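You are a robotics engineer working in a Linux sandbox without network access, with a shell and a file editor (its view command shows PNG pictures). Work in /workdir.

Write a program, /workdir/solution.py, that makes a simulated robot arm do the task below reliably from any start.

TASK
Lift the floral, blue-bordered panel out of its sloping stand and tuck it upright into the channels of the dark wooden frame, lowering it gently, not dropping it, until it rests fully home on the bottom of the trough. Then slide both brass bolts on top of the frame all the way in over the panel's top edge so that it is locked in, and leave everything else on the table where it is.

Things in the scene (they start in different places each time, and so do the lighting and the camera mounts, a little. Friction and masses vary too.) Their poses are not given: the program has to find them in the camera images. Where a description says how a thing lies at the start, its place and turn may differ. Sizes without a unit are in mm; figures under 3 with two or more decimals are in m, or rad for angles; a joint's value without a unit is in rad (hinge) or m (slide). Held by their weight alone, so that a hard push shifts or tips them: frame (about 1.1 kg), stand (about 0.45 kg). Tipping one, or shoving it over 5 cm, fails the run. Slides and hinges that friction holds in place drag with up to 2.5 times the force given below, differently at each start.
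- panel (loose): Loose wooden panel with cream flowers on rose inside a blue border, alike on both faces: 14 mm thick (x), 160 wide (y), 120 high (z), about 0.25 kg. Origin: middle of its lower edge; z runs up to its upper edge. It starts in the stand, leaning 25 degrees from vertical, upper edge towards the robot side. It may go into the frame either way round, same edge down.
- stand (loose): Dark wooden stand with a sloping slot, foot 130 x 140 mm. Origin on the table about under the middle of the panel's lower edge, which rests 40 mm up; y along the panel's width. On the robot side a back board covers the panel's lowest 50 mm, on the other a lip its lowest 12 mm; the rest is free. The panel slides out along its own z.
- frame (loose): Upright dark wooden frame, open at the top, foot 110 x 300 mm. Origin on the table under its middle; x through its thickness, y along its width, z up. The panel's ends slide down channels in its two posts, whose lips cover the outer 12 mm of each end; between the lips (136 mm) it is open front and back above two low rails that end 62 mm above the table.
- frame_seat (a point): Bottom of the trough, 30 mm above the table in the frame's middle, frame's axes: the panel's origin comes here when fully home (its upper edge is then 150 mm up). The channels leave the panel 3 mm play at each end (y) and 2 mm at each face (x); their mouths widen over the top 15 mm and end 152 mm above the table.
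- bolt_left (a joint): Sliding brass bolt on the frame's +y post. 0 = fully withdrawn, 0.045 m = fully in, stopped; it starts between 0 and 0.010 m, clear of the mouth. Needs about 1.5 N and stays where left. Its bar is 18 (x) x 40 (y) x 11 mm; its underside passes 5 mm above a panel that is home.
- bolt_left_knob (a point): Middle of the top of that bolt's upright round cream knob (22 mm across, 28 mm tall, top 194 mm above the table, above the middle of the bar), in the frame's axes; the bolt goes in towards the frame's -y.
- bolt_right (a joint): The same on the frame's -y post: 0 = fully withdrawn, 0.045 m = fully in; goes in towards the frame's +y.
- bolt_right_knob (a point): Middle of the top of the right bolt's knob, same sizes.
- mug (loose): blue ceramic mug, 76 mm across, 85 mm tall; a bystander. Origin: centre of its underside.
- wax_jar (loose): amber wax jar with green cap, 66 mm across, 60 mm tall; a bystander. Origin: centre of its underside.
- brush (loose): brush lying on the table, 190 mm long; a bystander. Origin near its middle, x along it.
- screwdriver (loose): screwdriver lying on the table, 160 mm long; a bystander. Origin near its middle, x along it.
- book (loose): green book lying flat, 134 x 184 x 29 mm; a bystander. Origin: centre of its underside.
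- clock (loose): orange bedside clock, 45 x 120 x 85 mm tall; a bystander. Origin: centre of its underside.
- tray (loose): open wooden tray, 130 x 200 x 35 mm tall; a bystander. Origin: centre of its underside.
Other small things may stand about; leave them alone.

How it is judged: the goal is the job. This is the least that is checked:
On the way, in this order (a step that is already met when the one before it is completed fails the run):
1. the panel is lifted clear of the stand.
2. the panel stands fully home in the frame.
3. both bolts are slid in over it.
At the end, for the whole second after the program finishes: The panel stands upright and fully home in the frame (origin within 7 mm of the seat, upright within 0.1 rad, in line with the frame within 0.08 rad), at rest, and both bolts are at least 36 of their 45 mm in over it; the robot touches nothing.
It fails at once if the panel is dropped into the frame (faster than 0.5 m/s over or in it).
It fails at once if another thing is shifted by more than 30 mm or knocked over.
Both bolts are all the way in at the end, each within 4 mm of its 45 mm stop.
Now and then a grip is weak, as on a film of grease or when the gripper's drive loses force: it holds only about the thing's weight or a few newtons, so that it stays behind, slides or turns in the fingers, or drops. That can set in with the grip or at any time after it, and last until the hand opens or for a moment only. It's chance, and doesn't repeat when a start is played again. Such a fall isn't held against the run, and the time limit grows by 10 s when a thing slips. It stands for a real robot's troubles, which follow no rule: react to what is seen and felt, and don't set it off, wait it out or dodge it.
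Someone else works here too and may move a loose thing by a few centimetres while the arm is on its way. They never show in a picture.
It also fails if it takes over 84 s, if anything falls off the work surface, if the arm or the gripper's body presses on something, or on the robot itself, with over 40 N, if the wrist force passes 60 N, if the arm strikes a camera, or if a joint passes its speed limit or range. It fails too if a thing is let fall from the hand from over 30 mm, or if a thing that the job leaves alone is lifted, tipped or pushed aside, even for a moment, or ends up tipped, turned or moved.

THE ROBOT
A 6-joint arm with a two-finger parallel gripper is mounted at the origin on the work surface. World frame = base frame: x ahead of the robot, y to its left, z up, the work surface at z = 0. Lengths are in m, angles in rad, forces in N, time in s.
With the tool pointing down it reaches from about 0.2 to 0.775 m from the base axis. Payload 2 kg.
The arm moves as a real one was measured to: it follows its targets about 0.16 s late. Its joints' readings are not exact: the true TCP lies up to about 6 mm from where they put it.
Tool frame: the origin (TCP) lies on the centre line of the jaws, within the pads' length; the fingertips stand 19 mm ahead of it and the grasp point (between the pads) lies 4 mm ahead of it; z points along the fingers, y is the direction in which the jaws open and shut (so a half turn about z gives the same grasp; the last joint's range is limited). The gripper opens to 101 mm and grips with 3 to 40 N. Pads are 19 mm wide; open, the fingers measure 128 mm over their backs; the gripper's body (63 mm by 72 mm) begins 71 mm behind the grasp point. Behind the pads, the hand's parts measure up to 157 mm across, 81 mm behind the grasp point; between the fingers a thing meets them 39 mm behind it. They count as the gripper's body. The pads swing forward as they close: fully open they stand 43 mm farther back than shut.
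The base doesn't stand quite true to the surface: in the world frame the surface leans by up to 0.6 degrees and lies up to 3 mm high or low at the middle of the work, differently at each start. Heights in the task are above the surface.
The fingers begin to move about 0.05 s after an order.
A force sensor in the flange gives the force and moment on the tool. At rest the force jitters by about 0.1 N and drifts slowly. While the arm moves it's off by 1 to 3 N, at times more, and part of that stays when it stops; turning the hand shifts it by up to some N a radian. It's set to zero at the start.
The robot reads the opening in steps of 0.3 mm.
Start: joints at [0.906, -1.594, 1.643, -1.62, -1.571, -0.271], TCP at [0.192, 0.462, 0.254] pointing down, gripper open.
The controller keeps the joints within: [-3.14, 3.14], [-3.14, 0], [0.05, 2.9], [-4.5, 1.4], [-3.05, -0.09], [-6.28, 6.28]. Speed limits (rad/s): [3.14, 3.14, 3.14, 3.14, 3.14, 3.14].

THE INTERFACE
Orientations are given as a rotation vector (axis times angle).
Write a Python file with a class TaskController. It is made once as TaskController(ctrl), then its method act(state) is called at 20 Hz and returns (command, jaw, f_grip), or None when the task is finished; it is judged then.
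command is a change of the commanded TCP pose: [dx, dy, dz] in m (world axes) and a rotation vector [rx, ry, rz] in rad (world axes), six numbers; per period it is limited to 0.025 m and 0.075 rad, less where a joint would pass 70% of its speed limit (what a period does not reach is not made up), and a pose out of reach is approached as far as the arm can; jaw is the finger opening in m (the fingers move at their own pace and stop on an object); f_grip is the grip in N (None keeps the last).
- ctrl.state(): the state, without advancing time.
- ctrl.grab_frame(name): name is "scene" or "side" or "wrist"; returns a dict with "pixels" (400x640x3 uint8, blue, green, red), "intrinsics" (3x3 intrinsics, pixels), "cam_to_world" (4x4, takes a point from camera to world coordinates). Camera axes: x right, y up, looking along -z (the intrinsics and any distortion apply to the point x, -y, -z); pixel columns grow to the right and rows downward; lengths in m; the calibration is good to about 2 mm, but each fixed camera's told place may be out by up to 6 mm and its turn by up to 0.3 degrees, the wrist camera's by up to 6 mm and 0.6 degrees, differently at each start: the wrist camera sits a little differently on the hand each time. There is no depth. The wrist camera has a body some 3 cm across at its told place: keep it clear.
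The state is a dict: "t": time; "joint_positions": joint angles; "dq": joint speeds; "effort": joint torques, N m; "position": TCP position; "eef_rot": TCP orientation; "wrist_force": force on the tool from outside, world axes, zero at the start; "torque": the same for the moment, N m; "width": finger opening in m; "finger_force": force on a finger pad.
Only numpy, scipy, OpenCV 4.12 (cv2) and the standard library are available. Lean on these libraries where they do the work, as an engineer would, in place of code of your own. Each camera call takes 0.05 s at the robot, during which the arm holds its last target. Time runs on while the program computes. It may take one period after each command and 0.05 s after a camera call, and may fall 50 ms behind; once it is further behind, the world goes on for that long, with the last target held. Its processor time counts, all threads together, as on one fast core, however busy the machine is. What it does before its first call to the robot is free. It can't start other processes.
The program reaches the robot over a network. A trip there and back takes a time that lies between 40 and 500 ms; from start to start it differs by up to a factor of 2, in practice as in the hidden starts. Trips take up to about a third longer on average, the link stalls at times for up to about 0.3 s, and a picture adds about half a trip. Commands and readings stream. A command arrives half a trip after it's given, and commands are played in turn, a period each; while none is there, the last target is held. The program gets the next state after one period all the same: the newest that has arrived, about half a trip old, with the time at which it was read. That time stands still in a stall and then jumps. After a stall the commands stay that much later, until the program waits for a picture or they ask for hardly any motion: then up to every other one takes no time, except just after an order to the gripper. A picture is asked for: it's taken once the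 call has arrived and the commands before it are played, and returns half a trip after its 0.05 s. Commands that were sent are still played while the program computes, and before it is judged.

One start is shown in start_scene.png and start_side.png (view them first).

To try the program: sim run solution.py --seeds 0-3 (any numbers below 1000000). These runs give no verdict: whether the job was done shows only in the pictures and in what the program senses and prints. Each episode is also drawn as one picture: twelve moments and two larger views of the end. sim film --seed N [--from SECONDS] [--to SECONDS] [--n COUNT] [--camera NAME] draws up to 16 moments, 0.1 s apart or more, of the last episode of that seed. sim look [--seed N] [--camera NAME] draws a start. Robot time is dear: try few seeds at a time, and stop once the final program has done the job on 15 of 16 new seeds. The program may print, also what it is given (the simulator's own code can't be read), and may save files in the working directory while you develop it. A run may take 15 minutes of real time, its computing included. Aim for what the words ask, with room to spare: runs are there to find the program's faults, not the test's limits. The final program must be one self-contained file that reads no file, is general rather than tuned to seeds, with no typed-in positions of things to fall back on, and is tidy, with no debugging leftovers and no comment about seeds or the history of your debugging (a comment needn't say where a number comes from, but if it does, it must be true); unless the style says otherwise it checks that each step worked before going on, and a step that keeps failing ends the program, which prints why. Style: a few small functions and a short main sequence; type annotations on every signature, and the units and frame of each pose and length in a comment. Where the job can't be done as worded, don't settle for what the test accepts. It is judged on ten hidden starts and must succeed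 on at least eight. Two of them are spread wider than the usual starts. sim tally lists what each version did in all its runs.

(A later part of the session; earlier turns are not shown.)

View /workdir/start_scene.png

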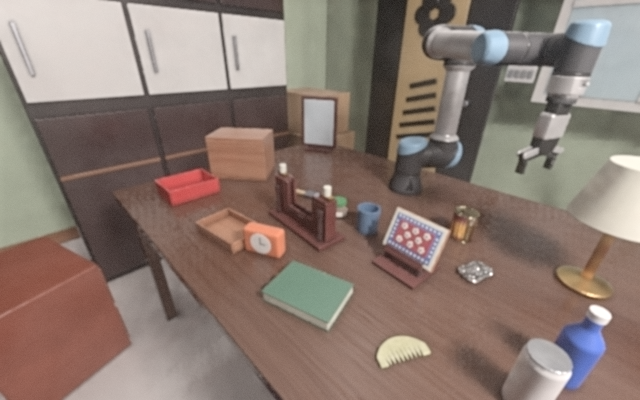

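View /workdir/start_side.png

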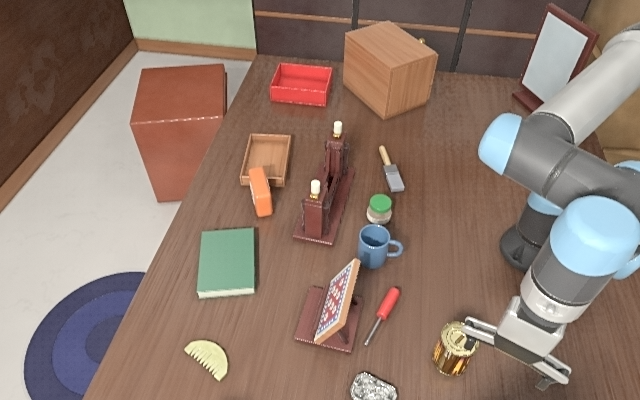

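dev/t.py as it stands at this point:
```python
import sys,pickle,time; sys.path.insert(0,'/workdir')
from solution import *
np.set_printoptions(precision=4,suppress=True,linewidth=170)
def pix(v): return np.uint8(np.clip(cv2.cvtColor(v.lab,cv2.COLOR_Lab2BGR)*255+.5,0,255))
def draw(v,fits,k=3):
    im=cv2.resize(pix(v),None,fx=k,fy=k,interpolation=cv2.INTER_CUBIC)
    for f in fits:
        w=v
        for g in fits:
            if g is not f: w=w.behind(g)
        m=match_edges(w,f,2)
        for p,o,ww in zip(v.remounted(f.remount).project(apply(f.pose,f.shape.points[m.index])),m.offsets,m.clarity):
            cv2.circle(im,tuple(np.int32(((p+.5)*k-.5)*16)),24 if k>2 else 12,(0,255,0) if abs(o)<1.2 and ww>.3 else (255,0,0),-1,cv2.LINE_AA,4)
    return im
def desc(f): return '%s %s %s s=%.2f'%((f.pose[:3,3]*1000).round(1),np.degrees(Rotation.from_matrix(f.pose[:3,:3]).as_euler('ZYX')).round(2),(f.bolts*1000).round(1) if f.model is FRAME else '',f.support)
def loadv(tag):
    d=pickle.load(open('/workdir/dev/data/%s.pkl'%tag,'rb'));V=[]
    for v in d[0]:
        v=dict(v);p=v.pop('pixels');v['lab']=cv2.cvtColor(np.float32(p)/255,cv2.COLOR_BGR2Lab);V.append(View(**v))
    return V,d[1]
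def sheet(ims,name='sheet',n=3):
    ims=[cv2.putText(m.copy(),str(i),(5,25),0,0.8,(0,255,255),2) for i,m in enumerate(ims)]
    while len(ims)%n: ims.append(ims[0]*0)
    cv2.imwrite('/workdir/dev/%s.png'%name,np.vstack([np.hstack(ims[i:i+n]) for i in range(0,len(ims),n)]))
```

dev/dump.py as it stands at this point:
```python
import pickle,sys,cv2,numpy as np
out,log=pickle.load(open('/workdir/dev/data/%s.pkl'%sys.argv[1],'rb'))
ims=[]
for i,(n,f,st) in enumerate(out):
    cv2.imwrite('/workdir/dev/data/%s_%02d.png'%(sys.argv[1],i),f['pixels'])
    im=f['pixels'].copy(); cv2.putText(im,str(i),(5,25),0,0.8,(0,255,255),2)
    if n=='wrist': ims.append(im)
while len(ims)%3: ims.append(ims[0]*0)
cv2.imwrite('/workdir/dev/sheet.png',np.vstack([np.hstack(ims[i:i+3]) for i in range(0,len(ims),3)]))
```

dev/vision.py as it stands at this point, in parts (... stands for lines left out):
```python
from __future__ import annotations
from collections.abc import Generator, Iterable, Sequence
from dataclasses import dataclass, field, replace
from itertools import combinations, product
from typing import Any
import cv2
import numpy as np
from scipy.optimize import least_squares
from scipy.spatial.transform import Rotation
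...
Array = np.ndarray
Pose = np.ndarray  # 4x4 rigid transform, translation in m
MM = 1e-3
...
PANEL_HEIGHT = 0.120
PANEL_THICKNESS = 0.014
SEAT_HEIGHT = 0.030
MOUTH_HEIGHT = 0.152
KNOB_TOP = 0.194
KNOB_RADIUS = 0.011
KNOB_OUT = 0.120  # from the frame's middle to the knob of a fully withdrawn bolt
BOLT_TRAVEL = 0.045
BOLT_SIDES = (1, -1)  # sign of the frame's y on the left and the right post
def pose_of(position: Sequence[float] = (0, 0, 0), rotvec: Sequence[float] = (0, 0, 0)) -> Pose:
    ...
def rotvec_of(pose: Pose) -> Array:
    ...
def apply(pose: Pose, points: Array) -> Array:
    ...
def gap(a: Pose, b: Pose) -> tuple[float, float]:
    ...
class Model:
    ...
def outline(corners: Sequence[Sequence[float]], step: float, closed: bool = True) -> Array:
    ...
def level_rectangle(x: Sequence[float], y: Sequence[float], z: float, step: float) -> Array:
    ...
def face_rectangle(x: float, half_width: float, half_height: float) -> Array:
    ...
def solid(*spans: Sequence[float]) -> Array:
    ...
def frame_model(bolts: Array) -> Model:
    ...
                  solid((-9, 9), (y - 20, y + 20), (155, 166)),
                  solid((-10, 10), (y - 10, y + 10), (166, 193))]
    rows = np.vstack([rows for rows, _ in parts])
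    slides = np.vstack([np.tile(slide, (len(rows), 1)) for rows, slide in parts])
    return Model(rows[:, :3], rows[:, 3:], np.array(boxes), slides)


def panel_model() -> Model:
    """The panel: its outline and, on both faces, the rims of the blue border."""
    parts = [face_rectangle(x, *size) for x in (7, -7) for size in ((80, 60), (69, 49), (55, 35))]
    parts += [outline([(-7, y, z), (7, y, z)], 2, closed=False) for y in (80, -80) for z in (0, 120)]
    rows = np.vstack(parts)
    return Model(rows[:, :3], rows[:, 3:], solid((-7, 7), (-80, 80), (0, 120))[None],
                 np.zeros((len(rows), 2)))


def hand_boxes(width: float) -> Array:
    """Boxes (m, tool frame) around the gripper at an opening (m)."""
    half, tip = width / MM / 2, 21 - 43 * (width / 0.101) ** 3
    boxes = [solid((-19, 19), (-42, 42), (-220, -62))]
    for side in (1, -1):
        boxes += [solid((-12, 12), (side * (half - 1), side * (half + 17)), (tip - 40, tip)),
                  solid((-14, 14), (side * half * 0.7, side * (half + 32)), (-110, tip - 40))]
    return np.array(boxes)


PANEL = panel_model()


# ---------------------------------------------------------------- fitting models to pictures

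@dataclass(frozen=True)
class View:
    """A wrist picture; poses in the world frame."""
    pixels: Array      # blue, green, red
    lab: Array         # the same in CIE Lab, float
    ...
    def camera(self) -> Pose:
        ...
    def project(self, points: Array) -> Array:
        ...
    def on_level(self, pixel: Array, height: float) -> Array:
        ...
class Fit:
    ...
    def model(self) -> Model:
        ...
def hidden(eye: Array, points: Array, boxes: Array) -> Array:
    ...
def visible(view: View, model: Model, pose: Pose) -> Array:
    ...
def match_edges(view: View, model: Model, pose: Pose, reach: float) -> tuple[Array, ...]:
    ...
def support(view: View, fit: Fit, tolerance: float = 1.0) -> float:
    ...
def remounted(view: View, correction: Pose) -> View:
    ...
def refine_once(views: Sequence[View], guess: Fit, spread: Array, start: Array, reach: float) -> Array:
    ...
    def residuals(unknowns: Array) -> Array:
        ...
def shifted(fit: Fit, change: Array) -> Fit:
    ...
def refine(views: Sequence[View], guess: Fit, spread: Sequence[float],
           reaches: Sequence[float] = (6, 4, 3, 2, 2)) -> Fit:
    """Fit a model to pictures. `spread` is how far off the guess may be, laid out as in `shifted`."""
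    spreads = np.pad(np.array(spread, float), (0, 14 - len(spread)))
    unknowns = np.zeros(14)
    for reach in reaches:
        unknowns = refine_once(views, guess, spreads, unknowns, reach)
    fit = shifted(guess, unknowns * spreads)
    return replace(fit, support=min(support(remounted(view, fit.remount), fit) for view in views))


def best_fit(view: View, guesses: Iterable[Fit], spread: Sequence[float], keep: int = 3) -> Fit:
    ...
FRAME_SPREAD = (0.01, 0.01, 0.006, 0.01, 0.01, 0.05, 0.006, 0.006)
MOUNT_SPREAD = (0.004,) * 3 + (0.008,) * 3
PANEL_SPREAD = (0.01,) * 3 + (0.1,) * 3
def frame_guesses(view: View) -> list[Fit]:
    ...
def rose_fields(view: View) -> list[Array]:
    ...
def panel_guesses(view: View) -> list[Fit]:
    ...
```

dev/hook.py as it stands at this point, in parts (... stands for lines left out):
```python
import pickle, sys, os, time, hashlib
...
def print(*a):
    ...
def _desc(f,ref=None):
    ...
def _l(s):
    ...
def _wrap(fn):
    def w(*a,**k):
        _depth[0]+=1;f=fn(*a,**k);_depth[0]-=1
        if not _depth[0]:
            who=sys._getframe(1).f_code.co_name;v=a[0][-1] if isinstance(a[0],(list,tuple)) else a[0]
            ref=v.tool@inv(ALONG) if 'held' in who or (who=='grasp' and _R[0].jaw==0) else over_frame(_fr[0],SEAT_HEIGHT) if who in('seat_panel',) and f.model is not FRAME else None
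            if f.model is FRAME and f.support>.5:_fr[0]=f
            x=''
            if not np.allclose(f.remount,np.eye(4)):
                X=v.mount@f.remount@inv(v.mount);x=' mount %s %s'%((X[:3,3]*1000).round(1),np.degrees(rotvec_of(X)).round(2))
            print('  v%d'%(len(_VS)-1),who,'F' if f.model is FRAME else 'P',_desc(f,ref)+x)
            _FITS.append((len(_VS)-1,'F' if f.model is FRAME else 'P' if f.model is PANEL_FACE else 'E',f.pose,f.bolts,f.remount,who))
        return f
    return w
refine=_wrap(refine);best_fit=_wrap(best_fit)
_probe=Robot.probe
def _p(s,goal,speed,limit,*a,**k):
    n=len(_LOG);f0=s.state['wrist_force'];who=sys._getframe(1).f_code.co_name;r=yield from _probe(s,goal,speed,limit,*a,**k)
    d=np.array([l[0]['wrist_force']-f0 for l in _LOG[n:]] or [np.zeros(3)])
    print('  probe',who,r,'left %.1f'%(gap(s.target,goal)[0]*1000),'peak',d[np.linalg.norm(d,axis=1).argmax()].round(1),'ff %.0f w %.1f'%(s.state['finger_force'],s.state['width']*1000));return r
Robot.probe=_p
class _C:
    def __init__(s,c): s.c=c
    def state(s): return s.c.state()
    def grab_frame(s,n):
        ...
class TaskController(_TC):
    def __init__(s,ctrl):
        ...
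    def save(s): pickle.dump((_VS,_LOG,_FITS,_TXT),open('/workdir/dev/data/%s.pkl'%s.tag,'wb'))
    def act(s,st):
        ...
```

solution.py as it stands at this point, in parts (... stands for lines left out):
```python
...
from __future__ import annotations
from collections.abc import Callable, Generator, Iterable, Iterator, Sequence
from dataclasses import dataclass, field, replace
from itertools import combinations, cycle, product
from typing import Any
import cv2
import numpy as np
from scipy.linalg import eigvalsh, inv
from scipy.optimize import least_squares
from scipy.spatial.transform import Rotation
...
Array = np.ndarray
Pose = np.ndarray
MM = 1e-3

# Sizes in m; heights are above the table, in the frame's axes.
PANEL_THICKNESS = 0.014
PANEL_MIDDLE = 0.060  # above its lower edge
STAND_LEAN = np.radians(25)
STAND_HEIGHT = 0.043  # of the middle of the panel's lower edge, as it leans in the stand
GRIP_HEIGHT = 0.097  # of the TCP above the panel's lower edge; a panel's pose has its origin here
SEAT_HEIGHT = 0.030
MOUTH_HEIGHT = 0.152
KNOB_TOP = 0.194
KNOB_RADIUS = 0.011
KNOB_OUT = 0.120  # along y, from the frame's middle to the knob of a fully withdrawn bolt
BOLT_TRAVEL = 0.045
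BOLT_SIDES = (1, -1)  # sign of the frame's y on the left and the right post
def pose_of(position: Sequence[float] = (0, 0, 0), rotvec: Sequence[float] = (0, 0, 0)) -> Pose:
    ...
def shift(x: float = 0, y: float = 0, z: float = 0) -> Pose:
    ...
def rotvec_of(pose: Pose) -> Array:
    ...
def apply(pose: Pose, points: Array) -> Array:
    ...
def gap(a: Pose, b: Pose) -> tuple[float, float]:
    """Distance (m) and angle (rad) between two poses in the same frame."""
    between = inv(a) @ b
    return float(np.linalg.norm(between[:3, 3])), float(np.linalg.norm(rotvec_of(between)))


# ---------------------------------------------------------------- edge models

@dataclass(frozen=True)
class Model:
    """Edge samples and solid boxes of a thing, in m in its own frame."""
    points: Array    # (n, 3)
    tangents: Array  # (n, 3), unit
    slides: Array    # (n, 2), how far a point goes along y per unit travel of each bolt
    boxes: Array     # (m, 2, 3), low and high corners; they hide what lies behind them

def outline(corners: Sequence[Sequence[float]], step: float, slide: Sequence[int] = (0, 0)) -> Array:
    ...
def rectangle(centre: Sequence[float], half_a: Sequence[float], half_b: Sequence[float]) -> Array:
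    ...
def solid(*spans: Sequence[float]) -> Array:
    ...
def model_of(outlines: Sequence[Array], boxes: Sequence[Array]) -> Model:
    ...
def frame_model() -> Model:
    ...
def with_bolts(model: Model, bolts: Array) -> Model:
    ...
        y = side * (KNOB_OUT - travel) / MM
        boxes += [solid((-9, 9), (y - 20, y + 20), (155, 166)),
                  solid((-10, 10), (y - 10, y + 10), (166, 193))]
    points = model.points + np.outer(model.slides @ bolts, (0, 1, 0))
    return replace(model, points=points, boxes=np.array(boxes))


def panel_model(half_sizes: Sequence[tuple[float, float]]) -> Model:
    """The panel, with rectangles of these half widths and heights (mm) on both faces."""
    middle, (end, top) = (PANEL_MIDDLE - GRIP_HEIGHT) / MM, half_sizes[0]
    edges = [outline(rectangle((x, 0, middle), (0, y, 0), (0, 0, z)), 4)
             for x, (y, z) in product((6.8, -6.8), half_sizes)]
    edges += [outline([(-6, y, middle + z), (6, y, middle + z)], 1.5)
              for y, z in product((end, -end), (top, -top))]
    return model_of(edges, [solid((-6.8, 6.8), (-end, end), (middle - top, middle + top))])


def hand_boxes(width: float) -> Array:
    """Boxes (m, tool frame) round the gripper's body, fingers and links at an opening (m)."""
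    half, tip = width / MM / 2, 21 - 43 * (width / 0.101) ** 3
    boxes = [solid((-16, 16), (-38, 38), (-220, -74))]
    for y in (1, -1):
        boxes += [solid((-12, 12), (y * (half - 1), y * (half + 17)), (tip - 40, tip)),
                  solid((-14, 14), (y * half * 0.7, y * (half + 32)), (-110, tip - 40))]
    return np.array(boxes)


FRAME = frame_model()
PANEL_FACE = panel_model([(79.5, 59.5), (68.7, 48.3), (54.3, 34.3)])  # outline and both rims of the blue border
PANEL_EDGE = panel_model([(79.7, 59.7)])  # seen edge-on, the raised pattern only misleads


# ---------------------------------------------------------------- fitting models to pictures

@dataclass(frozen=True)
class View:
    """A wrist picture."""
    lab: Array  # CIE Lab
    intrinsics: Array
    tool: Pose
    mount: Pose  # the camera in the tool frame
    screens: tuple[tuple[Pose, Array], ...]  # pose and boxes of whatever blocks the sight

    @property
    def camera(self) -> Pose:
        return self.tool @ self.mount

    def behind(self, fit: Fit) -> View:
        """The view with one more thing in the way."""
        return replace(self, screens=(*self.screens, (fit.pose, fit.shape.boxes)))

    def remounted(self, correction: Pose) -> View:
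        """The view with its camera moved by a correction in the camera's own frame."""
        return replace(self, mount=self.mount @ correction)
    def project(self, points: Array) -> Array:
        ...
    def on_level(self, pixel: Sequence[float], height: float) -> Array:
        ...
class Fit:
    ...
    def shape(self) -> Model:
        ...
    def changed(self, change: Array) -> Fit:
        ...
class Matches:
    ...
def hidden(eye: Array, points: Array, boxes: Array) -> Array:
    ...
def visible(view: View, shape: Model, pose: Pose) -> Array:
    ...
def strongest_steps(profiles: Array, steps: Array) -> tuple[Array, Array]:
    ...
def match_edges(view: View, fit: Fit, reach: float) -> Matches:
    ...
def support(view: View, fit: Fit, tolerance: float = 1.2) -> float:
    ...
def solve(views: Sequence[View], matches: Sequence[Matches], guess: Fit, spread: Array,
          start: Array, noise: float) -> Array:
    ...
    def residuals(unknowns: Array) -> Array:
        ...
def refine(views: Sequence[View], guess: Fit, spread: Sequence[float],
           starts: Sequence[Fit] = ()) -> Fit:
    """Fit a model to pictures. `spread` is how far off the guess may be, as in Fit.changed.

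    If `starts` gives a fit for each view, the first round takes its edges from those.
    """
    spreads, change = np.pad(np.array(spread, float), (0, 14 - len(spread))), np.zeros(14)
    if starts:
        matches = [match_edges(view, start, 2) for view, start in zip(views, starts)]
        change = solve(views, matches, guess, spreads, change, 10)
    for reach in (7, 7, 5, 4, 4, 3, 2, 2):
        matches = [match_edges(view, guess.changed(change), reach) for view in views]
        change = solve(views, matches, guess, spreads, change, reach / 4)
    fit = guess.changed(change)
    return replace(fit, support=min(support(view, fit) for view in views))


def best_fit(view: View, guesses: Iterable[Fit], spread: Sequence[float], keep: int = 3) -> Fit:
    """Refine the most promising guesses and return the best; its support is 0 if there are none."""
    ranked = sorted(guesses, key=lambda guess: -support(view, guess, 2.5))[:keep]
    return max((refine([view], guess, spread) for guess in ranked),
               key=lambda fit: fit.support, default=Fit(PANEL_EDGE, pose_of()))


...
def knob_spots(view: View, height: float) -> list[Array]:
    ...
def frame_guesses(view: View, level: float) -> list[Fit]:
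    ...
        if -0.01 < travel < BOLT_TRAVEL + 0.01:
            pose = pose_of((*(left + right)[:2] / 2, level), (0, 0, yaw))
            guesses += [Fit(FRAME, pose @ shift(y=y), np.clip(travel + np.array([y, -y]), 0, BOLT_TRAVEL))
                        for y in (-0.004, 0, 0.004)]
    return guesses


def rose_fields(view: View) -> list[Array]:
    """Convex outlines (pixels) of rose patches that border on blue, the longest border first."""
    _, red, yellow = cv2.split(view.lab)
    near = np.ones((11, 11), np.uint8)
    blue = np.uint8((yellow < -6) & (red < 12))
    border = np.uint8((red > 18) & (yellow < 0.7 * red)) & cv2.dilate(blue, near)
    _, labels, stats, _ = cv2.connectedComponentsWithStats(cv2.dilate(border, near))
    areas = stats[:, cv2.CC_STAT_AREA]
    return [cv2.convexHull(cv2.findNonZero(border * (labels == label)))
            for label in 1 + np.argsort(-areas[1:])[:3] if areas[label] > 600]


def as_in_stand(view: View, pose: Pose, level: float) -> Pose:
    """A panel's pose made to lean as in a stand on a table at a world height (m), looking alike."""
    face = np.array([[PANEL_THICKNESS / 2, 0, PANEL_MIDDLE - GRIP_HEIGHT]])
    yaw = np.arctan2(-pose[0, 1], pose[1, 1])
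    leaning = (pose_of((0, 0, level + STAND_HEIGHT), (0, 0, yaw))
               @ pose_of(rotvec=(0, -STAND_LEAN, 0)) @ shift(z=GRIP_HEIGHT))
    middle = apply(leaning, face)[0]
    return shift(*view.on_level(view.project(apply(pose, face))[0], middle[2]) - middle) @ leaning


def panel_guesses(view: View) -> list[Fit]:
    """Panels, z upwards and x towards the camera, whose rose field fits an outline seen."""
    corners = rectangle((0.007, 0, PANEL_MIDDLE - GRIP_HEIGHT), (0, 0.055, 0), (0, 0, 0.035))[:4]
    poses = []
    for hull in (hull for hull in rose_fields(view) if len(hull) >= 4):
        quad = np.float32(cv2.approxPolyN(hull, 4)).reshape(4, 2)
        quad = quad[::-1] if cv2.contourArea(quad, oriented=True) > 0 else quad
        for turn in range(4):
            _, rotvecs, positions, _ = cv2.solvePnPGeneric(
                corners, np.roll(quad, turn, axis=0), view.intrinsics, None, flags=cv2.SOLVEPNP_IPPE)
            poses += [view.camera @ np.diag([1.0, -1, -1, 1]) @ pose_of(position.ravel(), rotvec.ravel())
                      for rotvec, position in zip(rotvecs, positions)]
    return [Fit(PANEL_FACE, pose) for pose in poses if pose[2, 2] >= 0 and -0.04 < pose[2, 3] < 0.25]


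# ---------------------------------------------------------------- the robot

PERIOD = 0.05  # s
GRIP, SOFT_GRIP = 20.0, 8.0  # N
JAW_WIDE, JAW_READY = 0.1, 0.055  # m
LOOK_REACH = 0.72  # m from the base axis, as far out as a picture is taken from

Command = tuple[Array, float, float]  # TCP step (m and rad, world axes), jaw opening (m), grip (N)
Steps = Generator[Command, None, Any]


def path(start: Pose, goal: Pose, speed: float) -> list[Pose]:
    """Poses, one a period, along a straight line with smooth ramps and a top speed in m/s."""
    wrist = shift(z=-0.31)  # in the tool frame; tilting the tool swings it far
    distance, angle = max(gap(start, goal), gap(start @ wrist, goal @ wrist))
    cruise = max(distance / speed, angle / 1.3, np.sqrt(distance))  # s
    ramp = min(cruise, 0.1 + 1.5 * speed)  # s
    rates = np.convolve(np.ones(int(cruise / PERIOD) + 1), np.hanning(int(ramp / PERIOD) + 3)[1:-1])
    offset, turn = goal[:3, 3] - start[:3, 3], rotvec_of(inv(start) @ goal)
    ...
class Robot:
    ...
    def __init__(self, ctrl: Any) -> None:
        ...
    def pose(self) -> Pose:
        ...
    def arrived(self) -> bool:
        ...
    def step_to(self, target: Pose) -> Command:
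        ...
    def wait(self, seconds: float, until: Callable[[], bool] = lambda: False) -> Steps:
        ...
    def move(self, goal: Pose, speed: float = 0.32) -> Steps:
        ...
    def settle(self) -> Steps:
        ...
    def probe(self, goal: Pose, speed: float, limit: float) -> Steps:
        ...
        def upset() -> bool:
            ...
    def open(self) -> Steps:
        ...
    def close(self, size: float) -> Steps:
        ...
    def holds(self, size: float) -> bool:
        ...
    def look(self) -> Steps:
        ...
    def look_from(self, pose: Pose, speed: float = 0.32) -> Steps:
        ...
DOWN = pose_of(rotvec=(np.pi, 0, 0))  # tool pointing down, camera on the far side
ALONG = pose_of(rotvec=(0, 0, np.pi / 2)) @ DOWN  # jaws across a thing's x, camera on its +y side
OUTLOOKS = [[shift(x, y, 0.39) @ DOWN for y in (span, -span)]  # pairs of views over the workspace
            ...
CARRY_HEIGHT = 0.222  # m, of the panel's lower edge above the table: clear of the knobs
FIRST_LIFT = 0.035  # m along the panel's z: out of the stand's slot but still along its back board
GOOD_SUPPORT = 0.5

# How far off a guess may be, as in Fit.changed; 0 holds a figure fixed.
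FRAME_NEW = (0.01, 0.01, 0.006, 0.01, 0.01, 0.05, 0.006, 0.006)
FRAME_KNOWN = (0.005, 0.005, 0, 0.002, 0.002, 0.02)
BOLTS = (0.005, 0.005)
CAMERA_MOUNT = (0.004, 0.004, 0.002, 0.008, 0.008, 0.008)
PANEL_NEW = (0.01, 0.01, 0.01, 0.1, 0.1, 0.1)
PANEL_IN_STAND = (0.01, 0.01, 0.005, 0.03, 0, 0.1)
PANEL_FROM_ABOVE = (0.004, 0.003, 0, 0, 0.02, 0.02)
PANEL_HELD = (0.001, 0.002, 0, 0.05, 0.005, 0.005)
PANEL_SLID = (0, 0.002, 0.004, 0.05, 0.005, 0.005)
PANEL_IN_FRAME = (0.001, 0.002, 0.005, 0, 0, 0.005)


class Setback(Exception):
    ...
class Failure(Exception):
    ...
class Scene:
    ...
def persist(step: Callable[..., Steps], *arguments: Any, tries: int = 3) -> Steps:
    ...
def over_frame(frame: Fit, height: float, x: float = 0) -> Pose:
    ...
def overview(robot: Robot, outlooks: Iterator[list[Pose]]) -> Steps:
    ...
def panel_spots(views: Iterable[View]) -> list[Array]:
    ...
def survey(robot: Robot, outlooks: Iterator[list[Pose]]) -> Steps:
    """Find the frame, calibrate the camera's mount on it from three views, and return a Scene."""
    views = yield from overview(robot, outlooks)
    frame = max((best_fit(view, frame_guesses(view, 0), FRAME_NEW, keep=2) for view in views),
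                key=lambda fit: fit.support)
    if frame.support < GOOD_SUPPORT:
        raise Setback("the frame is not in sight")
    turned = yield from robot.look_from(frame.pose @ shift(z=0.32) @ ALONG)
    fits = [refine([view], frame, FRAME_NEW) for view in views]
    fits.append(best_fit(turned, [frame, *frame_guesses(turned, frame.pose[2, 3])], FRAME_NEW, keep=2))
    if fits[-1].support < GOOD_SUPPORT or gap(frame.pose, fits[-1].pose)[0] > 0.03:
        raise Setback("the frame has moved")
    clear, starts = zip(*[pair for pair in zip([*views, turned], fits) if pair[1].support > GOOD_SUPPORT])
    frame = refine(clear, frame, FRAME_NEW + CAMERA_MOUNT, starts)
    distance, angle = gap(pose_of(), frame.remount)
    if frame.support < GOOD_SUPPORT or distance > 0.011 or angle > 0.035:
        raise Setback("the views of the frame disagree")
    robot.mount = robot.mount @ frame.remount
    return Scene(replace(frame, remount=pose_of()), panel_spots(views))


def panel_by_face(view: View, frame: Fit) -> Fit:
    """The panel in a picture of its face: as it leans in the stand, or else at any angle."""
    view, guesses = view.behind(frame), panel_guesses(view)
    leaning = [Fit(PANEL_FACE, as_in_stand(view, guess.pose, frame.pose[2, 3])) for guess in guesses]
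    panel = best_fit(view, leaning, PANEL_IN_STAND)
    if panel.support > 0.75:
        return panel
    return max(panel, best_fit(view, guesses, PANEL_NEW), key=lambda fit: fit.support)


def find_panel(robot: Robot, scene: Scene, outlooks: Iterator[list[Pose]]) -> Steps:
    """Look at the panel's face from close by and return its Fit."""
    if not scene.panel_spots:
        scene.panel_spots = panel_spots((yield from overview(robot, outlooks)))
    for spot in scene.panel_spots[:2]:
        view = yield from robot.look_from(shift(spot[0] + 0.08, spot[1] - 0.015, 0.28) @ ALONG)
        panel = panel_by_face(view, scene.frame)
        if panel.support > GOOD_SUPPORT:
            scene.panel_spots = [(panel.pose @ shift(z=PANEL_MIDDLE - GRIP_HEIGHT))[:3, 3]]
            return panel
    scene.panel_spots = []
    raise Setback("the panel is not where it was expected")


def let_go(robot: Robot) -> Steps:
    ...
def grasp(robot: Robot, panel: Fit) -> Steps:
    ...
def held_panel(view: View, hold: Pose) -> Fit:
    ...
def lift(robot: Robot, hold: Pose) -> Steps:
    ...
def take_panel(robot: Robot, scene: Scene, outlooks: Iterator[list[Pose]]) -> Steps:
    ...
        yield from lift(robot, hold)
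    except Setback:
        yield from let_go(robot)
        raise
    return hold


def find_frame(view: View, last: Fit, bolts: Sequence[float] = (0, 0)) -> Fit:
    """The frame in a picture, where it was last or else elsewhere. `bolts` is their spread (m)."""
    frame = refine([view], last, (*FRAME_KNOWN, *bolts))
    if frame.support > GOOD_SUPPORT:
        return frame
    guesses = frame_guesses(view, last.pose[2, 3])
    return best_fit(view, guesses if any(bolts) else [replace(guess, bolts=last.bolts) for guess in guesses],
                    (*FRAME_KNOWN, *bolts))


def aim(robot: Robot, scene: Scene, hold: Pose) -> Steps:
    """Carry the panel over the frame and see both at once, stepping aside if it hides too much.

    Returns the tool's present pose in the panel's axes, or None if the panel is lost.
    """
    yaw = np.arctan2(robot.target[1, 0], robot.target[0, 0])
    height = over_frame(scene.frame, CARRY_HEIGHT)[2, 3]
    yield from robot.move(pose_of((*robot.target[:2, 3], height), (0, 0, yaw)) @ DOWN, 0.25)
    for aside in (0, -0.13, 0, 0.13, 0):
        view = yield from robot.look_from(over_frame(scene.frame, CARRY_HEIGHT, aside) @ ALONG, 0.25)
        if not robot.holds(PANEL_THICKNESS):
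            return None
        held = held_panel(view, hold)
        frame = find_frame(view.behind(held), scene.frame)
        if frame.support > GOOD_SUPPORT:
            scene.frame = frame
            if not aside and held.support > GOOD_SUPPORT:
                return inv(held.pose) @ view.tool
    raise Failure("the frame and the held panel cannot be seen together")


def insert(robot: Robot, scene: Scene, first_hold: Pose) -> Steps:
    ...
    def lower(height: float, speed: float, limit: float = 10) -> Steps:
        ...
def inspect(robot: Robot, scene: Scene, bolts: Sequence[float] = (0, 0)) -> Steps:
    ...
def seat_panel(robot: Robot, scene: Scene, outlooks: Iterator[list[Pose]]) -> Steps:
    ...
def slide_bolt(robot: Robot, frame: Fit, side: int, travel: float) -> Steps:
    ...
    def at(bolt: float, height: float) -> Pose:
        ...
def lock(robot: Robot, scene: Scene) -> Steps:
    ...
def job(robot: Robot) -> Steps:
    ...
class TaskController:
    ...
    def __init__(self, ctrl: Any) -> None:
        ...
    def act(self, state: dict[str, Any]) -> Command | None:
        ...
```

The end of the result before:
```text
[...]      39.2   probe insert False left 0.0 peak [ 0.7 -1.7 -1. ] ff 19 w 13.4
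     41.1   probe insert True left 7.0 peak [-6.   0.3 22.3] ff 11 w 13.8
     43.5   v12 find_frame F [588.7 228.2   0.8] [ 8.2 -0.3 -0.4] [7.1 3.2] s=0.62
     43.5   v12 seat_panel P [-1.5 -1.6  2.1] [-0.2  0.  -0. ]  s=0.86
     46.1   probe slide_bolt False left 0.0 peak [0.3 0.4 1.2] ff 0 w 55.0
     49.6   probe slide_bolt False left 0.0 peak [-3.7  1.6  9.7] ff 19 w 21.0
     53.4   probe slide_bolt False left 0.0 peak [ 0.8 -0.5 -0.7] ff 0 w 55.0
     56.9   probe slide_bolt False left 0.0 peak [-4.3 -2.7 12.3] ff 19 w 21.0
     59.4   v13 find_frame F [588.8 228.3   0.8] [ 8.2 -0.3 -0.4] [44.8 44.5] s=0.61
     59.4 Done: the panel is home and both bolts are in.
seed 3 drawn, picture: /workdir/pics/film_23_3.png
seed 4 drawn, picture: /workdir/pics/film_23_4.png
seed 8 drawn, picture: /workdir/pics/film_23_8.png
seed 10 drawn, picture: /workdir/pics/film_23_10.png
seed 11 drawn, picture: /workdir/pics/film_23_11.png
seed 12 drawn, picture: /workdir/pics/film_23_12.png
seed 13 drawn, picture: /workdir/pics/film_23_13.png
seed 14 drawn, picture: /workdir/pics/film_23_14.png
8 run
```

```bash
cd /workdir/dev; cat > zoom.py <<'E'
from t import *
ims=[]
for a in sys.argv[1:]:
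    tag,i=a.split(':');i=int(i)
    d=pickle.load(open('/workdir/dev/data/%s.pkl'%tag,'rb'));V,L=loadv(tag)
    fits={}
    for j,m,p,b,r,w in d[2]:
        if j==i and w!='<genexpr>': fits[m]=Fit({'F':FRAME,'P':PANEL_FACE,'E':PANEL_EDGE}[m],p,b,r)
    f=list(fits.values())[0];c=int(np.clip(V[i].project(f.pose[None,:3,3])[0,0],70,570))
    im=draw(V[i],fits.values(),3.5)[:1050,int((c-68)*3.5):int((c-68)*3.5)+476].copy();cv2.putText(im,a,(60,25),0,.7,(0,255,255),2);ims.append(im)
sheet(ims,n=4)
E
python3 zoom.py 8702:3 8702:4 869d:3 869d:4 869d:7 058b:7 74c4:11 74c4:13
```

View /workdir/dev/sheet.png

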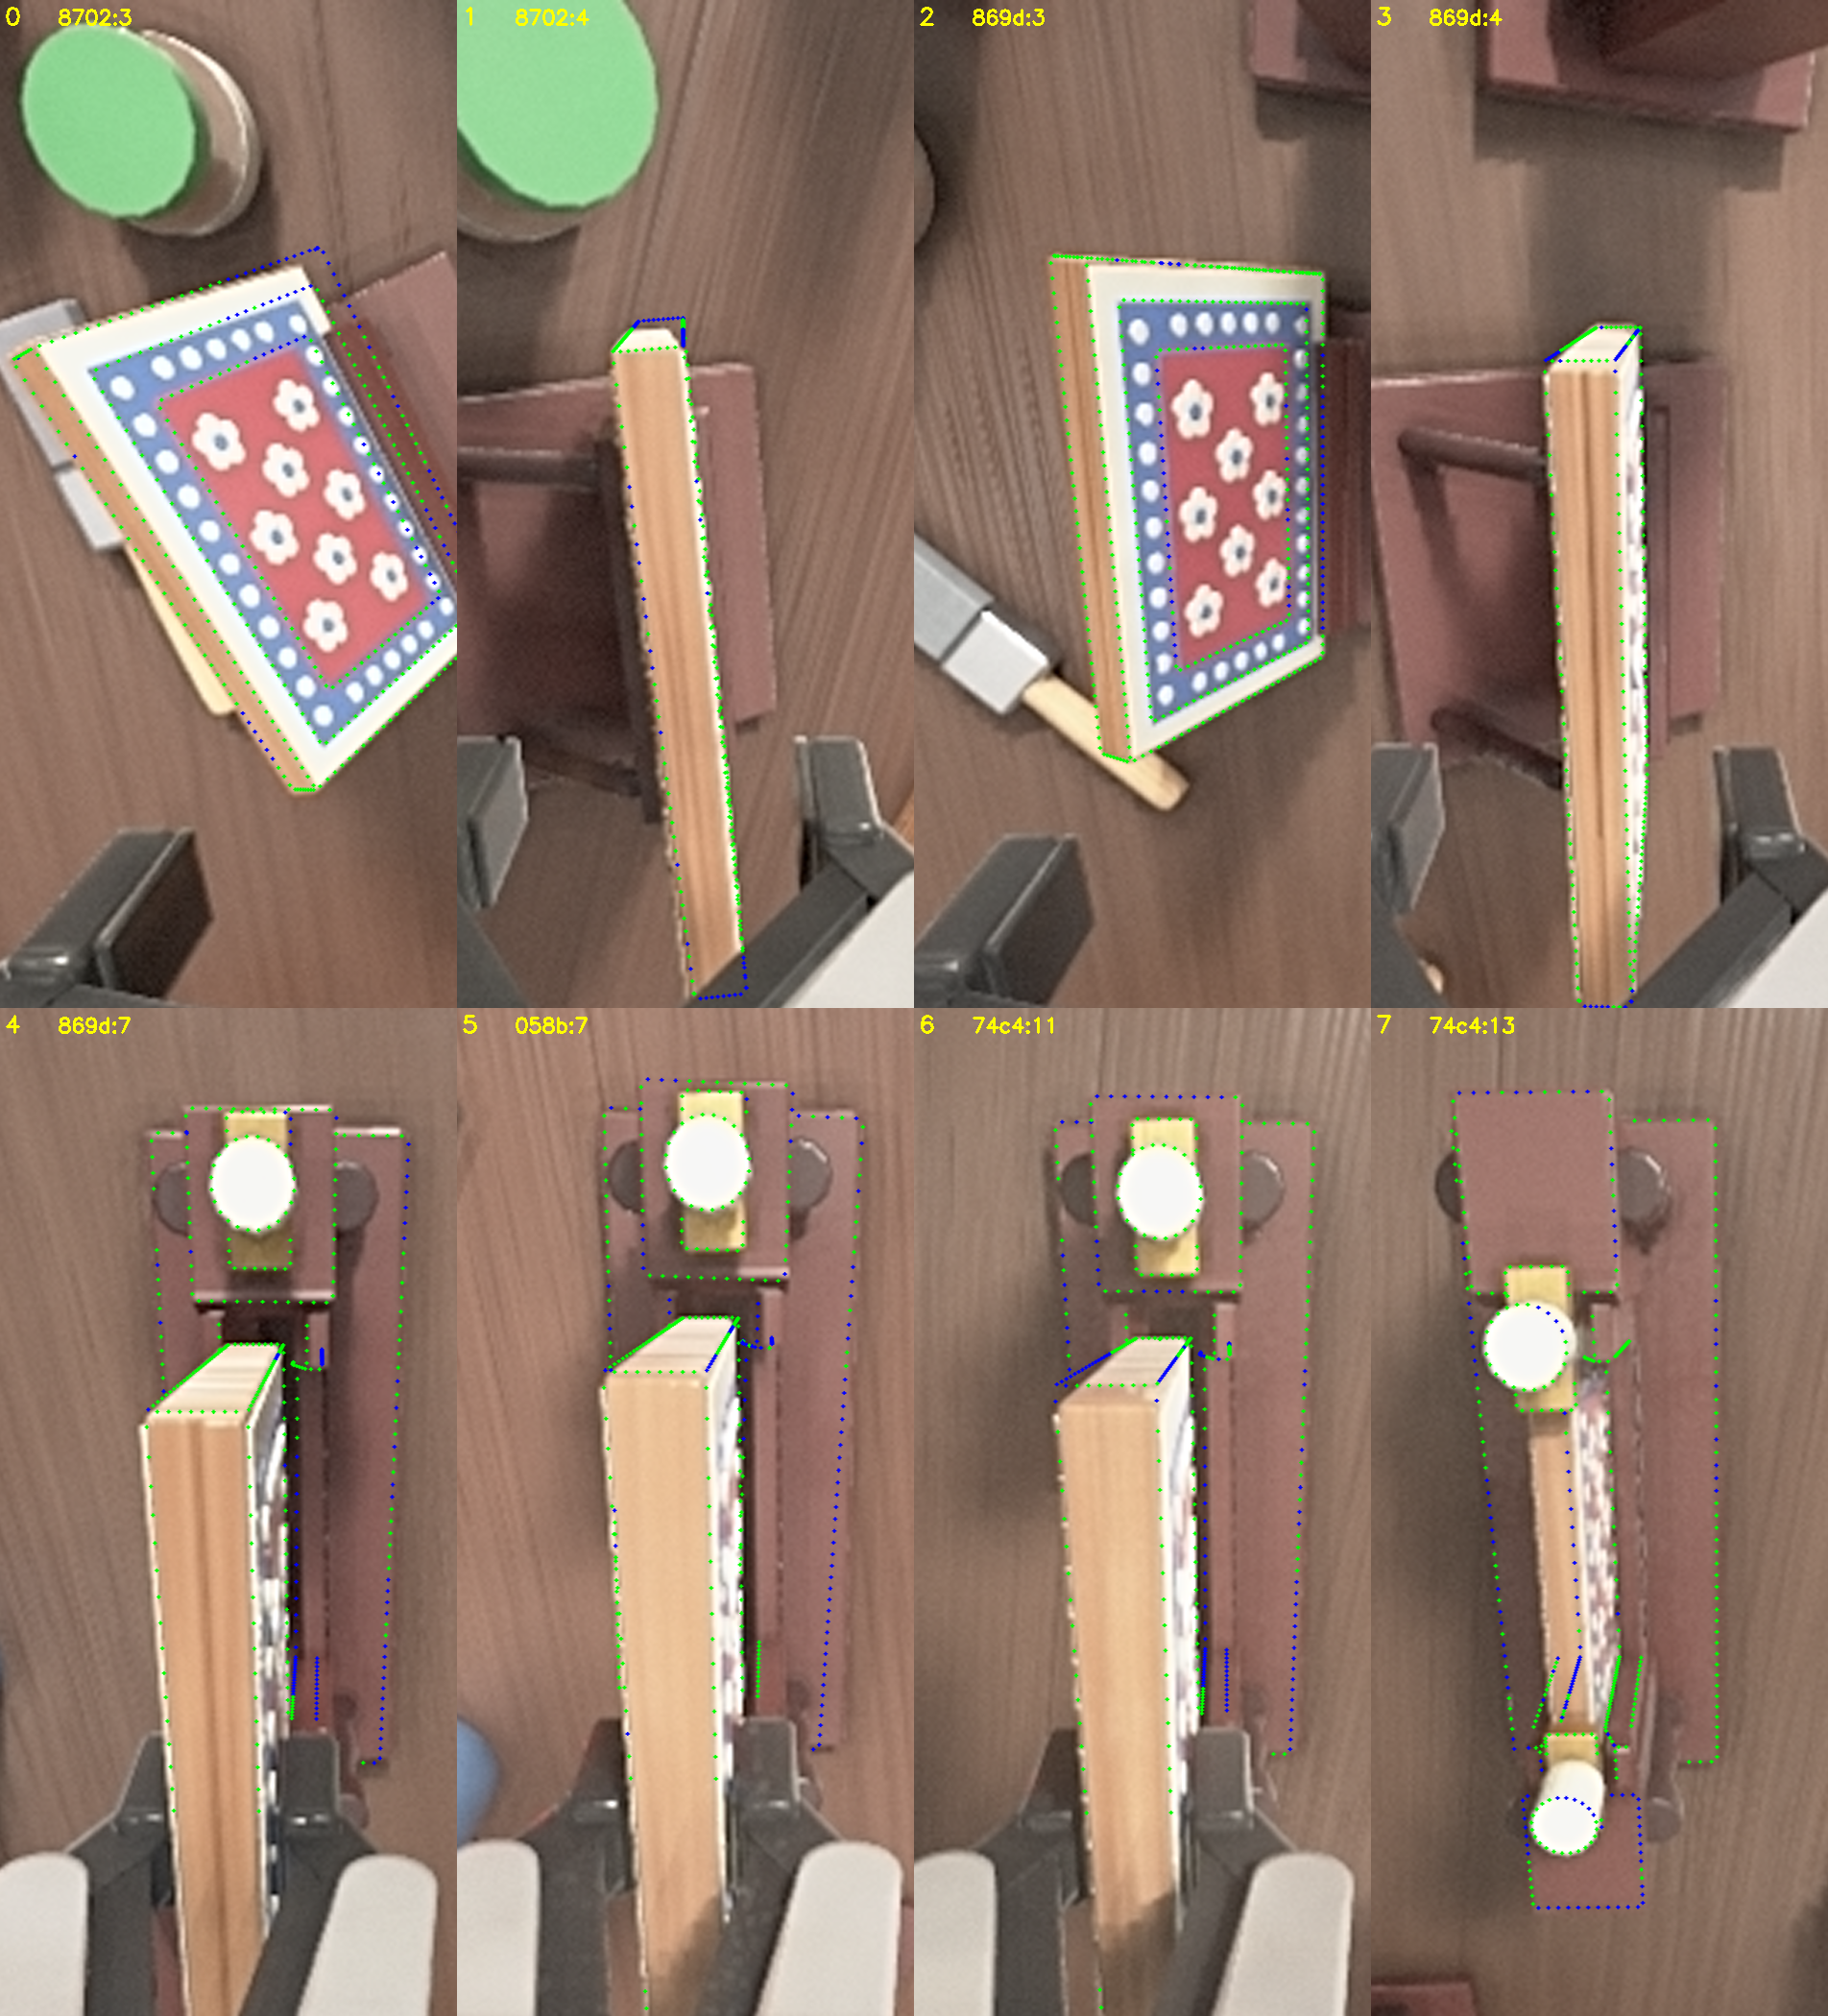

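```bash
cd /workdir; cp solution.py dev/v2.py; python3 - <<'E'
s=open('solution.py').read()
def rep(a,b):
    global s
    assert s.count(a)==1,a
    s=s.replace(a,b)
def between(a,b,new):
    global s
    i=s.index(a);j=s.index(b,i) if b else len(s)
    s=s[:i]+new+s[j:]
rep('''STAND_LEAN = np.radians(25)
STAND_HEIGHT = 0.043  # of the middle of the panel's lower edge, as it leans in the stand
''','')
between('def panel_model(','def hand_boxes(','''def panel_model() -> Model:
    """The panel's outline; the figures are in mm, a little under size for its rounded edges."""
    middle, face, end, top = (PANEL_MIDDLE - GRIP_HEIGHT) / MM, 6.8, 79.7, 59.7
    edges = [outline(rectangle((x, 0, middle), (0, end, 0), (0, 0, top)), 4) for x in (face, -face)]
    edges += [outline([(-6, y, middle + z), (6, y, middle + z)], 1.5)
              for y, z in product((end, -end), (top, -top))]
    return model_of(edges, [solid((-face, face), (-end, end), (middle - top, middle + top))])


def face_pattern() -> Array:
    """Lightness of the middle of the panel's face, one pixel to the mm, centred on it."""
    y, z = np.meshgrid(np.arange(-72, 73), np.arange(-47, 48))
    dots = [*product(np.linspace(-61, 61, 11), (42.5, -42.5)),
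            *product((62.3, -62.3), np.linspace(-24.6, 24.6, 5))]
    flowers = [*product((-35.5, 0, 35.5), (20.4, -20.4)), (-17.8, 0), (17.8, 0)]
    cream = np.abs(y) > 69
    for centres, inner, outer in ((dots, -1, 3.7), (flowers, 2.2, 9)):
        distance = np.min([np.hypot(y - a, z - b) for a, b in centres], axis=0)
        cream |= (inner < distance) & (distance < outer)
    field = np.where((np.abs(y) < 55) & (np.abs(z) < 35), 0.45, 0.55)
    return cv2.GaussianBlur(np.float32(np.where(cream, 1, field)), None, 1)


''')
between('PANEL_FACE = ','\n\n# ---------------------------------------------------------------- fitting','''PANEL = panel_model()
PATTERN = face_pattern()
''')
rep('''        return replace(self, screens=(*self.screens, (fit.pose, fit.shape.boxes)))''','''        return replace(self, screens=(*self.screens, (fit.pose, fit.shape.boxes + [[-margin], [margin]])))''')
rep('''    def behind(self, fit: Fit) -> View:
        """The view with one more thing in the way."""''','''    def behind(self, fit: Fit, margin: float = 0.003) -> View:
        """The view with one more thing, grown by a margin (m), in the way."""''')
rep('''           starts: Sequence[Fit] = ()) -> Fit:
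    """Fit a model to pictures. `spread` is how far off the guess may be, as in Fit.changed.

    If `starts` gives a fit for each view, the first round takes its edges from those.
''','''           reaches: Sequence[int] = (7, 7, 5, 4, 4, 3, 2, 2), starts: Sequence[Fit] = ()) -> Fit:
    """Fit a model to pictures, in rounds that search `reaches` pixels for its edges.

    `spread` is how far off the guess may be, as in Fit.changed. If `starts` gives a fit for each
    view, an opening round takes its edges from those.
''')
rep("for reach in (7, 7, 5, 4, 4, 3, 2, 2):","for reach in reaches:")
rep("FRAME_NEW + CAMERA_MOUNT, starts)","FRAME_NEW + CAMERA_MOUNT, (4, 3, 3, 2, 2), starts)")
between('def rose_fields(','# ---------------------------------------------------------------- the robot','''def rose_fields(view: View) -> list[Array]:
    """Convex outlines (pixels) of rose patches that border on blue, the longest border first."""
    _, red, yellow = cv2.split(view.lab)
    near = np.ones((11, 11), np.uint8)
    blue = np.uint8((yellow < -6) & (red < 12))
    border = np.uint8((red > 18) & (yellow < 0.7 * red)) & cv2.dilate(blue, near)
    _, labels, stats, _ = cv2.connectedComponentsWithStats(cv2.dilate(border, near))
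    areas = stats[:, cv2.CC_STAT_AREA]
    hulls = []
    for label in 1 + np.argsort(-areas[1:])[:3]:
        if areas[label] > 600:
            patch = (labels == label) & (border > 0)
            patch &= red > 0.7 * np.percentile(red[patch], 90)  # the dark wood is a duller red
            hulls.append(cv2.convexHull(cv2.findNonZero(np.uint8(patch))))
    return hulls


def align_face(view: View, quad: Array) -> Fit:
    """The panel whose rose field has about these corners (pixels); support is a correlation."""
    corners = rectangle((0, 0), (55, 0), (0, 35))[:4]  # mm, on the face
    in_pattern = np.float32(corners + np.array(PATTERN.shape[::-1]) // 2)
    warp = np.float32(cv2.getPerspectiveTransform(in_pattern, quad))
    try:
        for blur in (9, 3):
            likeness, warp = cv2.findTransformECC(
                PATTERN, view.lab[..., 0].copy(), warp, cv2.MOTION_HOMOGRAPHY,
                (cv2.TERM_CRITERIA_COUNT | cv2.TERM_CRITERIA_EPS, 25, 1e-4), None, blur)
    except cv2.error:  # it did not converge
        return NOTHING
    _, rotvec, position = cv2.solvePnP(np.c_[np.full(4, 7.5), corners] * MM,
                                       cv2.perspectiveTransform(in_pattern[None], warp)[0],
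                                       view.intrinsics, None, flags=cv2.SOLVEPNP_SQPNP)
    middle = view.camera @ np.diag([1.0, -1, -1, 1]) @ pose_of(position.ravel(), rotvec.ravel())
    if middle[2, 2] < 0:  # the pattern is alike upside down
        middle = middle @ pose_of(rotvec=(np.pi, 0, 0))
    if not -0.02 < middle[2, 3] < 0.25:
        return NOTHING
    return Fit(PANEL, middle @ shift(z=GRIP_HEIGHT - PANEL_MIDDLE), support=likeness)


def panel_by_face(view: View) -> Fit:
    """The panel in a picture of its face, with its z upwards and its x towards the camera."""
    fits = [NOTHING]
    for hull in (hull for hull in rose_fields(view) if len(hull) >= 4):
        quad = np.float32(cv2.approxPolyN(hull, 4)).reshape(4, 2)
        quad = quad[::-1] if cv2.contourArea(quad, oriented=True) > 0 else quad
        fits += [align_face(view, np.roll(quad, turn, axis=0)) for turn in (0, 1)]
    return max(fits, key=lambda fit: fit.support)


''')
between('def panel_by_face(view: View, frame','def find_panel(','')
rep("panel_by_face(view, scene.frame)","panel_by_face(view)")
rep("default=Fit(PANEL_EDGE, pose_of()))","default=NOTHING)")
rep('''@dataclass(frozen=True)
class Matches''','''NOTHING = Fit(PANEL, pose_of())


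@dataclass(frozen=True)
class Matches''')
rep("PANEL_NEW = (0.01, 0.01, 0.01, 0.1, 0.1, 0.1)\nPANEL_IN_STAND = (0.01, 0.01, 0.005, 0.03, 0, 0.1)\n","")
s=s.replace('PANEL_EDGE','PANEL')
open('solution.py','w').write(s)
E
cd dev; sed -i 's/PANEL_FACE/PANEL/g; s/PANEL_EDGE/PANEL/g' show.py zoom.py hook.py; sed -i 's/^refine=_wrap(refine);/panel_by_face=_wrap(panel_by_face);refine=_wrap(refine);/' hook.py
cat > t11.py <<'E'
from t import *
tags='fcd2 6e74 df89 c922 f984 90cb 3005 c23f b967 7c46 be0c 8702 869d 77e2 058b 74c4'.split()
for tag in tags:
    d=pickle.load(open('/workdir/dev/data/%s.pkl'%tag,'rb'));V,L=loadv(tag)
    for j in sorted({x[0] for x in d[2] if x[1]=='P' and x[4] is not None})[:3]:
        t=time.time();f=panel_by_face(V[j]);t=time.time()-t
        s='%s %d %s %.2fs'%(tag,j,desc(f),t)
        if j+1<len(V) and f.support:
            g=refine([V[j+1]],f,PANEL_FROM_ABOVE);D=inv(f.pose)@g.pose;s+=' | %s %s %.2f'%((D[:3,3]*1000).round(1),np.degrees(rotvec_of(D)).round(1),g.support)
        print(s,[round(panel_by_face(v).support,2) for v in V[:3]] if j<4 else '')
E
OMP_NUM_THREADS=1 python3 t11.py
cat > t12.py <<'E'
from t import *
tags='fcd2 6e74 df89 c922 f984 90cb 3005 7c46 be0c 869d 77e2 058b 74c4'.split()
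for tag in tags:
    d=pickle.load(open('/workdir/dev/data/%s.pkl'%tag,'rb'));V,L=loadv(tag)
    _,m,p,b,r,w=[x for x in d[2] if x[5]=='survey'][-1];j=[x[0] for x in d[2] if x[5]=='find_frame'][0];h=[x[2] for x in d[2] if x[0]==j and x[1]=='E'][-1]
    s=tag
    for k,R in ((1,(3,2,2)),(2,(3,2,2)),(3,(3,2,2)),(2,(7,7,5,4,4,3,2,2))):
        v=replace(V[j],lab=V[j].lab*np.float32([1,k,k]),screens=((V[j].tool,hand_boxes(.014)),)).behind(Fit(PANEL,h))
        g=refine([v],Fit(FRAME,p,b),FRAME_KNOWN,R);D=inv(p)@g.pose
        bad=max(refine([v],Fit(FRAME,p@shift(.022*np.cos(a),.022*np.sin(a)),b),FRAME_KNOWN,R).support for a in np.arange(8)*np.pi/4)
        s+=' | %5.1f %5.1f %5.2f  %.2f (%.2f)'%(*D[:2,3]*1000,np.degrees(rotvec_of(D))[2],g.support,bad)
    print(s)
E
OMP_NUM_THREADS=1 python3 t12.py
```

```text
fcd2 3 [490.3 257.8 126.1] [-15.15 -24.28   0.16]  s=0.93 0.06s | [4.1 1.  0. ] [-0.  -1.6  0.1] 0.83 [0.93, 0.89, 0.0]
6e74 3 [530.4 284.3 125.3] [ -6.47 -24.76   0.51]  s=0.96 0.05s | [5.9 1.3 0. ] [ 0.  -4.5  3.1] 0.67 [0.94, 0.9, 0.0]
df89 3 [ 537.3 -220.9  133.8] [ -9.13 -23.78  -0.33]  s=0.93 0.09s | [ 0.5  0.1 -0. ] [ 0.  -1.4  0.1] 0.84 [0.88, 0.92, 0.0]
c922 3 [558.2 -51.3 129.9] [ 10.07 -24.61   0.22]  s=0.94 0.05s | [ 1.8 -1.  -0. ] [ 0.  -1.5  0.1] 0.79 [0.94, 0.91, 0.0]
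c922 6 [558.1 -51.3 129.4] [  9.8  -25.15   0.15]  s=0.94 0.05s | [ 2.2 -0.2 -0. ] [ 0.  -1.3 -0. ] 0.81 
f984 3 [515.4 176.1 128.2] [ -1.98 -24.18  -0.64]  s=0.91 0.05s | [2.8 0.9 0. ] [-0.  -1.1 -0.3] 0.91 [0.92, 0.87, 0.0]
90cb 3 [666.9 -88.9 128. ] [  3.37 -24.26  -0.44]  s=0.94 0.05s | [1.7 0.2 0. ] [-0.  -0.9  0.1] 0.90 [0.89, 0.88, 0.0]
3005 3 [457.5 -86.4 127.2] [ -6.3  -24.11  -0.44]  s=0.97 0.05s | [2.  0.2 0. ] [ 0.  -1.5  0.1] 0.91 [0.94, 0.93, 0.0]
c23f 6 [ 504.8 -174.9  126.4] [-26.2  -24.74   0.19]  s=0.92 0.07s | [ 2.8  0.5 -0. ] [-0.  -0.8  0. ] 0.93 
c23f 9 [ 504.9 -173.7  126.1] [-26.18 -25.87   0.01]  s=0.92 0.06s | [2.6 0.3 0. ] [ 0.  -1.  -0.2] 0.88 
c23f 12 [ 470.5 -120.     4.4] [156.04 -88.83  -1.67]  s=0.97 0.04s 
b967 3 [ 504.4 -175.6  125.5] [-26.27 -25.27   0.52]  s=0.92 0.06s | [ 1.7  0.7 -0. ] [ 0.  -1.1  0.1] 0.60 [0.0, 0.93, 0.0]
7c46 3 [490.2 258.2 125.9] [-15.03 -24.35  -0.27]  s=0.92 0.05s | [4.2 1.6 0. ] [-0.  -1.5 -0.1] 0.59 [0.93, 0.89, 0.0]
be0c 3 [515.4 176.  128.1] [ -1.99 -24.3   -0.67]  s=0.91 0.05s | [ 2.4  0.6 -0. ] [ 0.  -1.3 -0.3] 0.57 [0.92, 0.87, 0.0]
8702 3 [ 487.6 -182.9  124.5] [ 22.06 -24.05   0.2 ]  s=0.95 0.05s | [ 4.5 -0.  -0. ] [-0.  -0.2  0.2] 0.39 [0.95, 0.94, 0.0]
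8702 5 [ 487.6 -182.8  124.2] [ 22.06 -24.19   0.2 ]  s=0.95 0.05s | [ 4.3 -1.1  0. ] [0.  0.4 0. ] 0.62 
8702 7 [ 487.7 -182.8  124.3] [ 22.04 -24.11   0.22]  s=0.96 0.04s | [ 4.1 -0.7  0. ] [-0.   0.5 -0. ] 0.43 
869d 3 [ 518.5 -130.5  121.5] [ -3.96 -24.91  -0.2 ]  s=0.89 0.08s | [ 3.4 -1.8  0. ] [-0.  -1.7  0.2] 0.46 [0.86, 0.88, 0.0]
77e2 3 [549.5 -29.  132.2] [ -9.66 -25.05  -0.7 ]  s=0.96 0.04s | [1.6 1.1 0. ] [ 0.  -1.3  0. ] 0.62 [0.94, 0.93, 0.0]
058b 3 [ 519.9 -119.8  130.3] [-31.1  -24.23  -0.35]  s=0.93 0.06s | [ 1.1  1.4 -0. ] [ 0.  -1.7  0. ] 0.64 [0.19, 0.94, 0.0]
74c4 3 [ 451.5 -168.5  127.5] [ 10.65 -24.52  -0.65]  s=0.96 0.05s | [ 1.8  0.5 -0. ] [-0.  -1.6  0.2] 0.56 [0.95, 0.95, 0.0]
74c4 7 [ 451.6 -168.4  127.3] [ 10.6  -25.01  -0.77]  s=0.96 0.06s | [1.8 0.5 0. ] [-0.  -1.5  0.1] 0.61 
fcd2 |  -0.6   0.1 -0.24  0.62 (0.28) |  -0.6   0.1 -0.23  0.66 (0.28) |  -1.5   0.1  0.00  0.77 (0.28) |  -1.6   2.6  0.01  0.73 (0.27)
6e74 |  -0.3   0.2  0.01  0.87 (0.31) |  -0.2   0.2  0.03  0.91 (0.30) |  -0.0   0.2  0.03  0.93 (0.31) |  -0.2   0.2  0.02  0.91 (0.33)
df89 |  -0.2   0.0  0.05  0.83 (0.34) |  -0.2   0.0  0.05  0.86 (0.34) |  -0.2   0.0  0.08  0.88 (0.32) |  -0.2   0.0  0.06  0.85 (0.33)
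c922 |  -0.1   0.0 -0.04  0.83 (0.29) |  -0.1   0.0 -0.05  0.85 (0.28) |  -0.2   0.0 -0.04  0.87 (0.29) |  -0.1   0.0 -0.05  0.85 (0.30)
f984 |  -0.4   0.1  0.02  0.86 (0.29) |  -0.4   0.1  0.03  0.88 (0.31) |  -0.4   0.1  0.02  0.90 (0.31) |  -0.4   0.1  0.03  0.88 (0.30)
90cb |  -0.1   0.0 -0.05  0.71 (0.18) |  -0.1   0.0 -0.05  0.74 (0.20) |  -0.1   0.0 -0.02  0.81 (0.24) |  -0.1   0.0 -0.05  0.75 (0.19)
3005 |   0.4  -0.1  0.18  0.68 (0.23) |   0.4  -0.1  0.16  0.72 (0.24) |   0.4  -0.2  0.14  0.76 (0.25) |   0.4  -0.1  0.17  0.72 (0.23)
7c46 |  -0.6   0.1  0.08  0.72 (0.25) |  -0.6   0.1  0.08  0.76 (0.27) |  -0.7   0.1  0.11  0.79 (0.25) |  -0.6   0.1  0.09  0.76 (0.24)
be0c |  -0.3  -0.2 -0.03  0.87 (0.28) |  -0.2  -0.2 -0.04  0.89 (0.29) |  -0.2  -0.2 -0.04  0.91 (0.29) |  -0.2  -0.2 -0.04  0.89 (0.29)
869d |  -0.4   0.2  0.10  0.69 (0.25) |  -0.6   0.1  0.11  0.77 (0.25) |  -0.6   0.1  0.13  0.88 (0.28) |  -0.4   2.4 -0.03  0.77 (0.33)
77e2 |   0.0  -0.0 -0.06  0.81 (0.30) |  -0.0   0.1 -0.07  0.86 (0.31) |  -0.1   0.0 -0.11  0.91 (0.34) |  -0.0   0.1 -0.07  0.86 (0.31)
058b |  -0.3   0.4 -0.04  0.77 (0.30) |  -0.5   0.4 -0.03  0.79 (0.31) |  -0.5   0.5 -0.03  0.84 (0.31) |  -0.5   0.4 -0.02  0.79 (0.30)
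74c4 |  -0.0   0.1  0.02  0.65 (0.20) |  -0.0   0.1  0.02  0.69 (0.23) |   0.0   0.2  0.02  0.75 (0.27) |  -0.0   0.1  0.02  0.69 (0.25)
```

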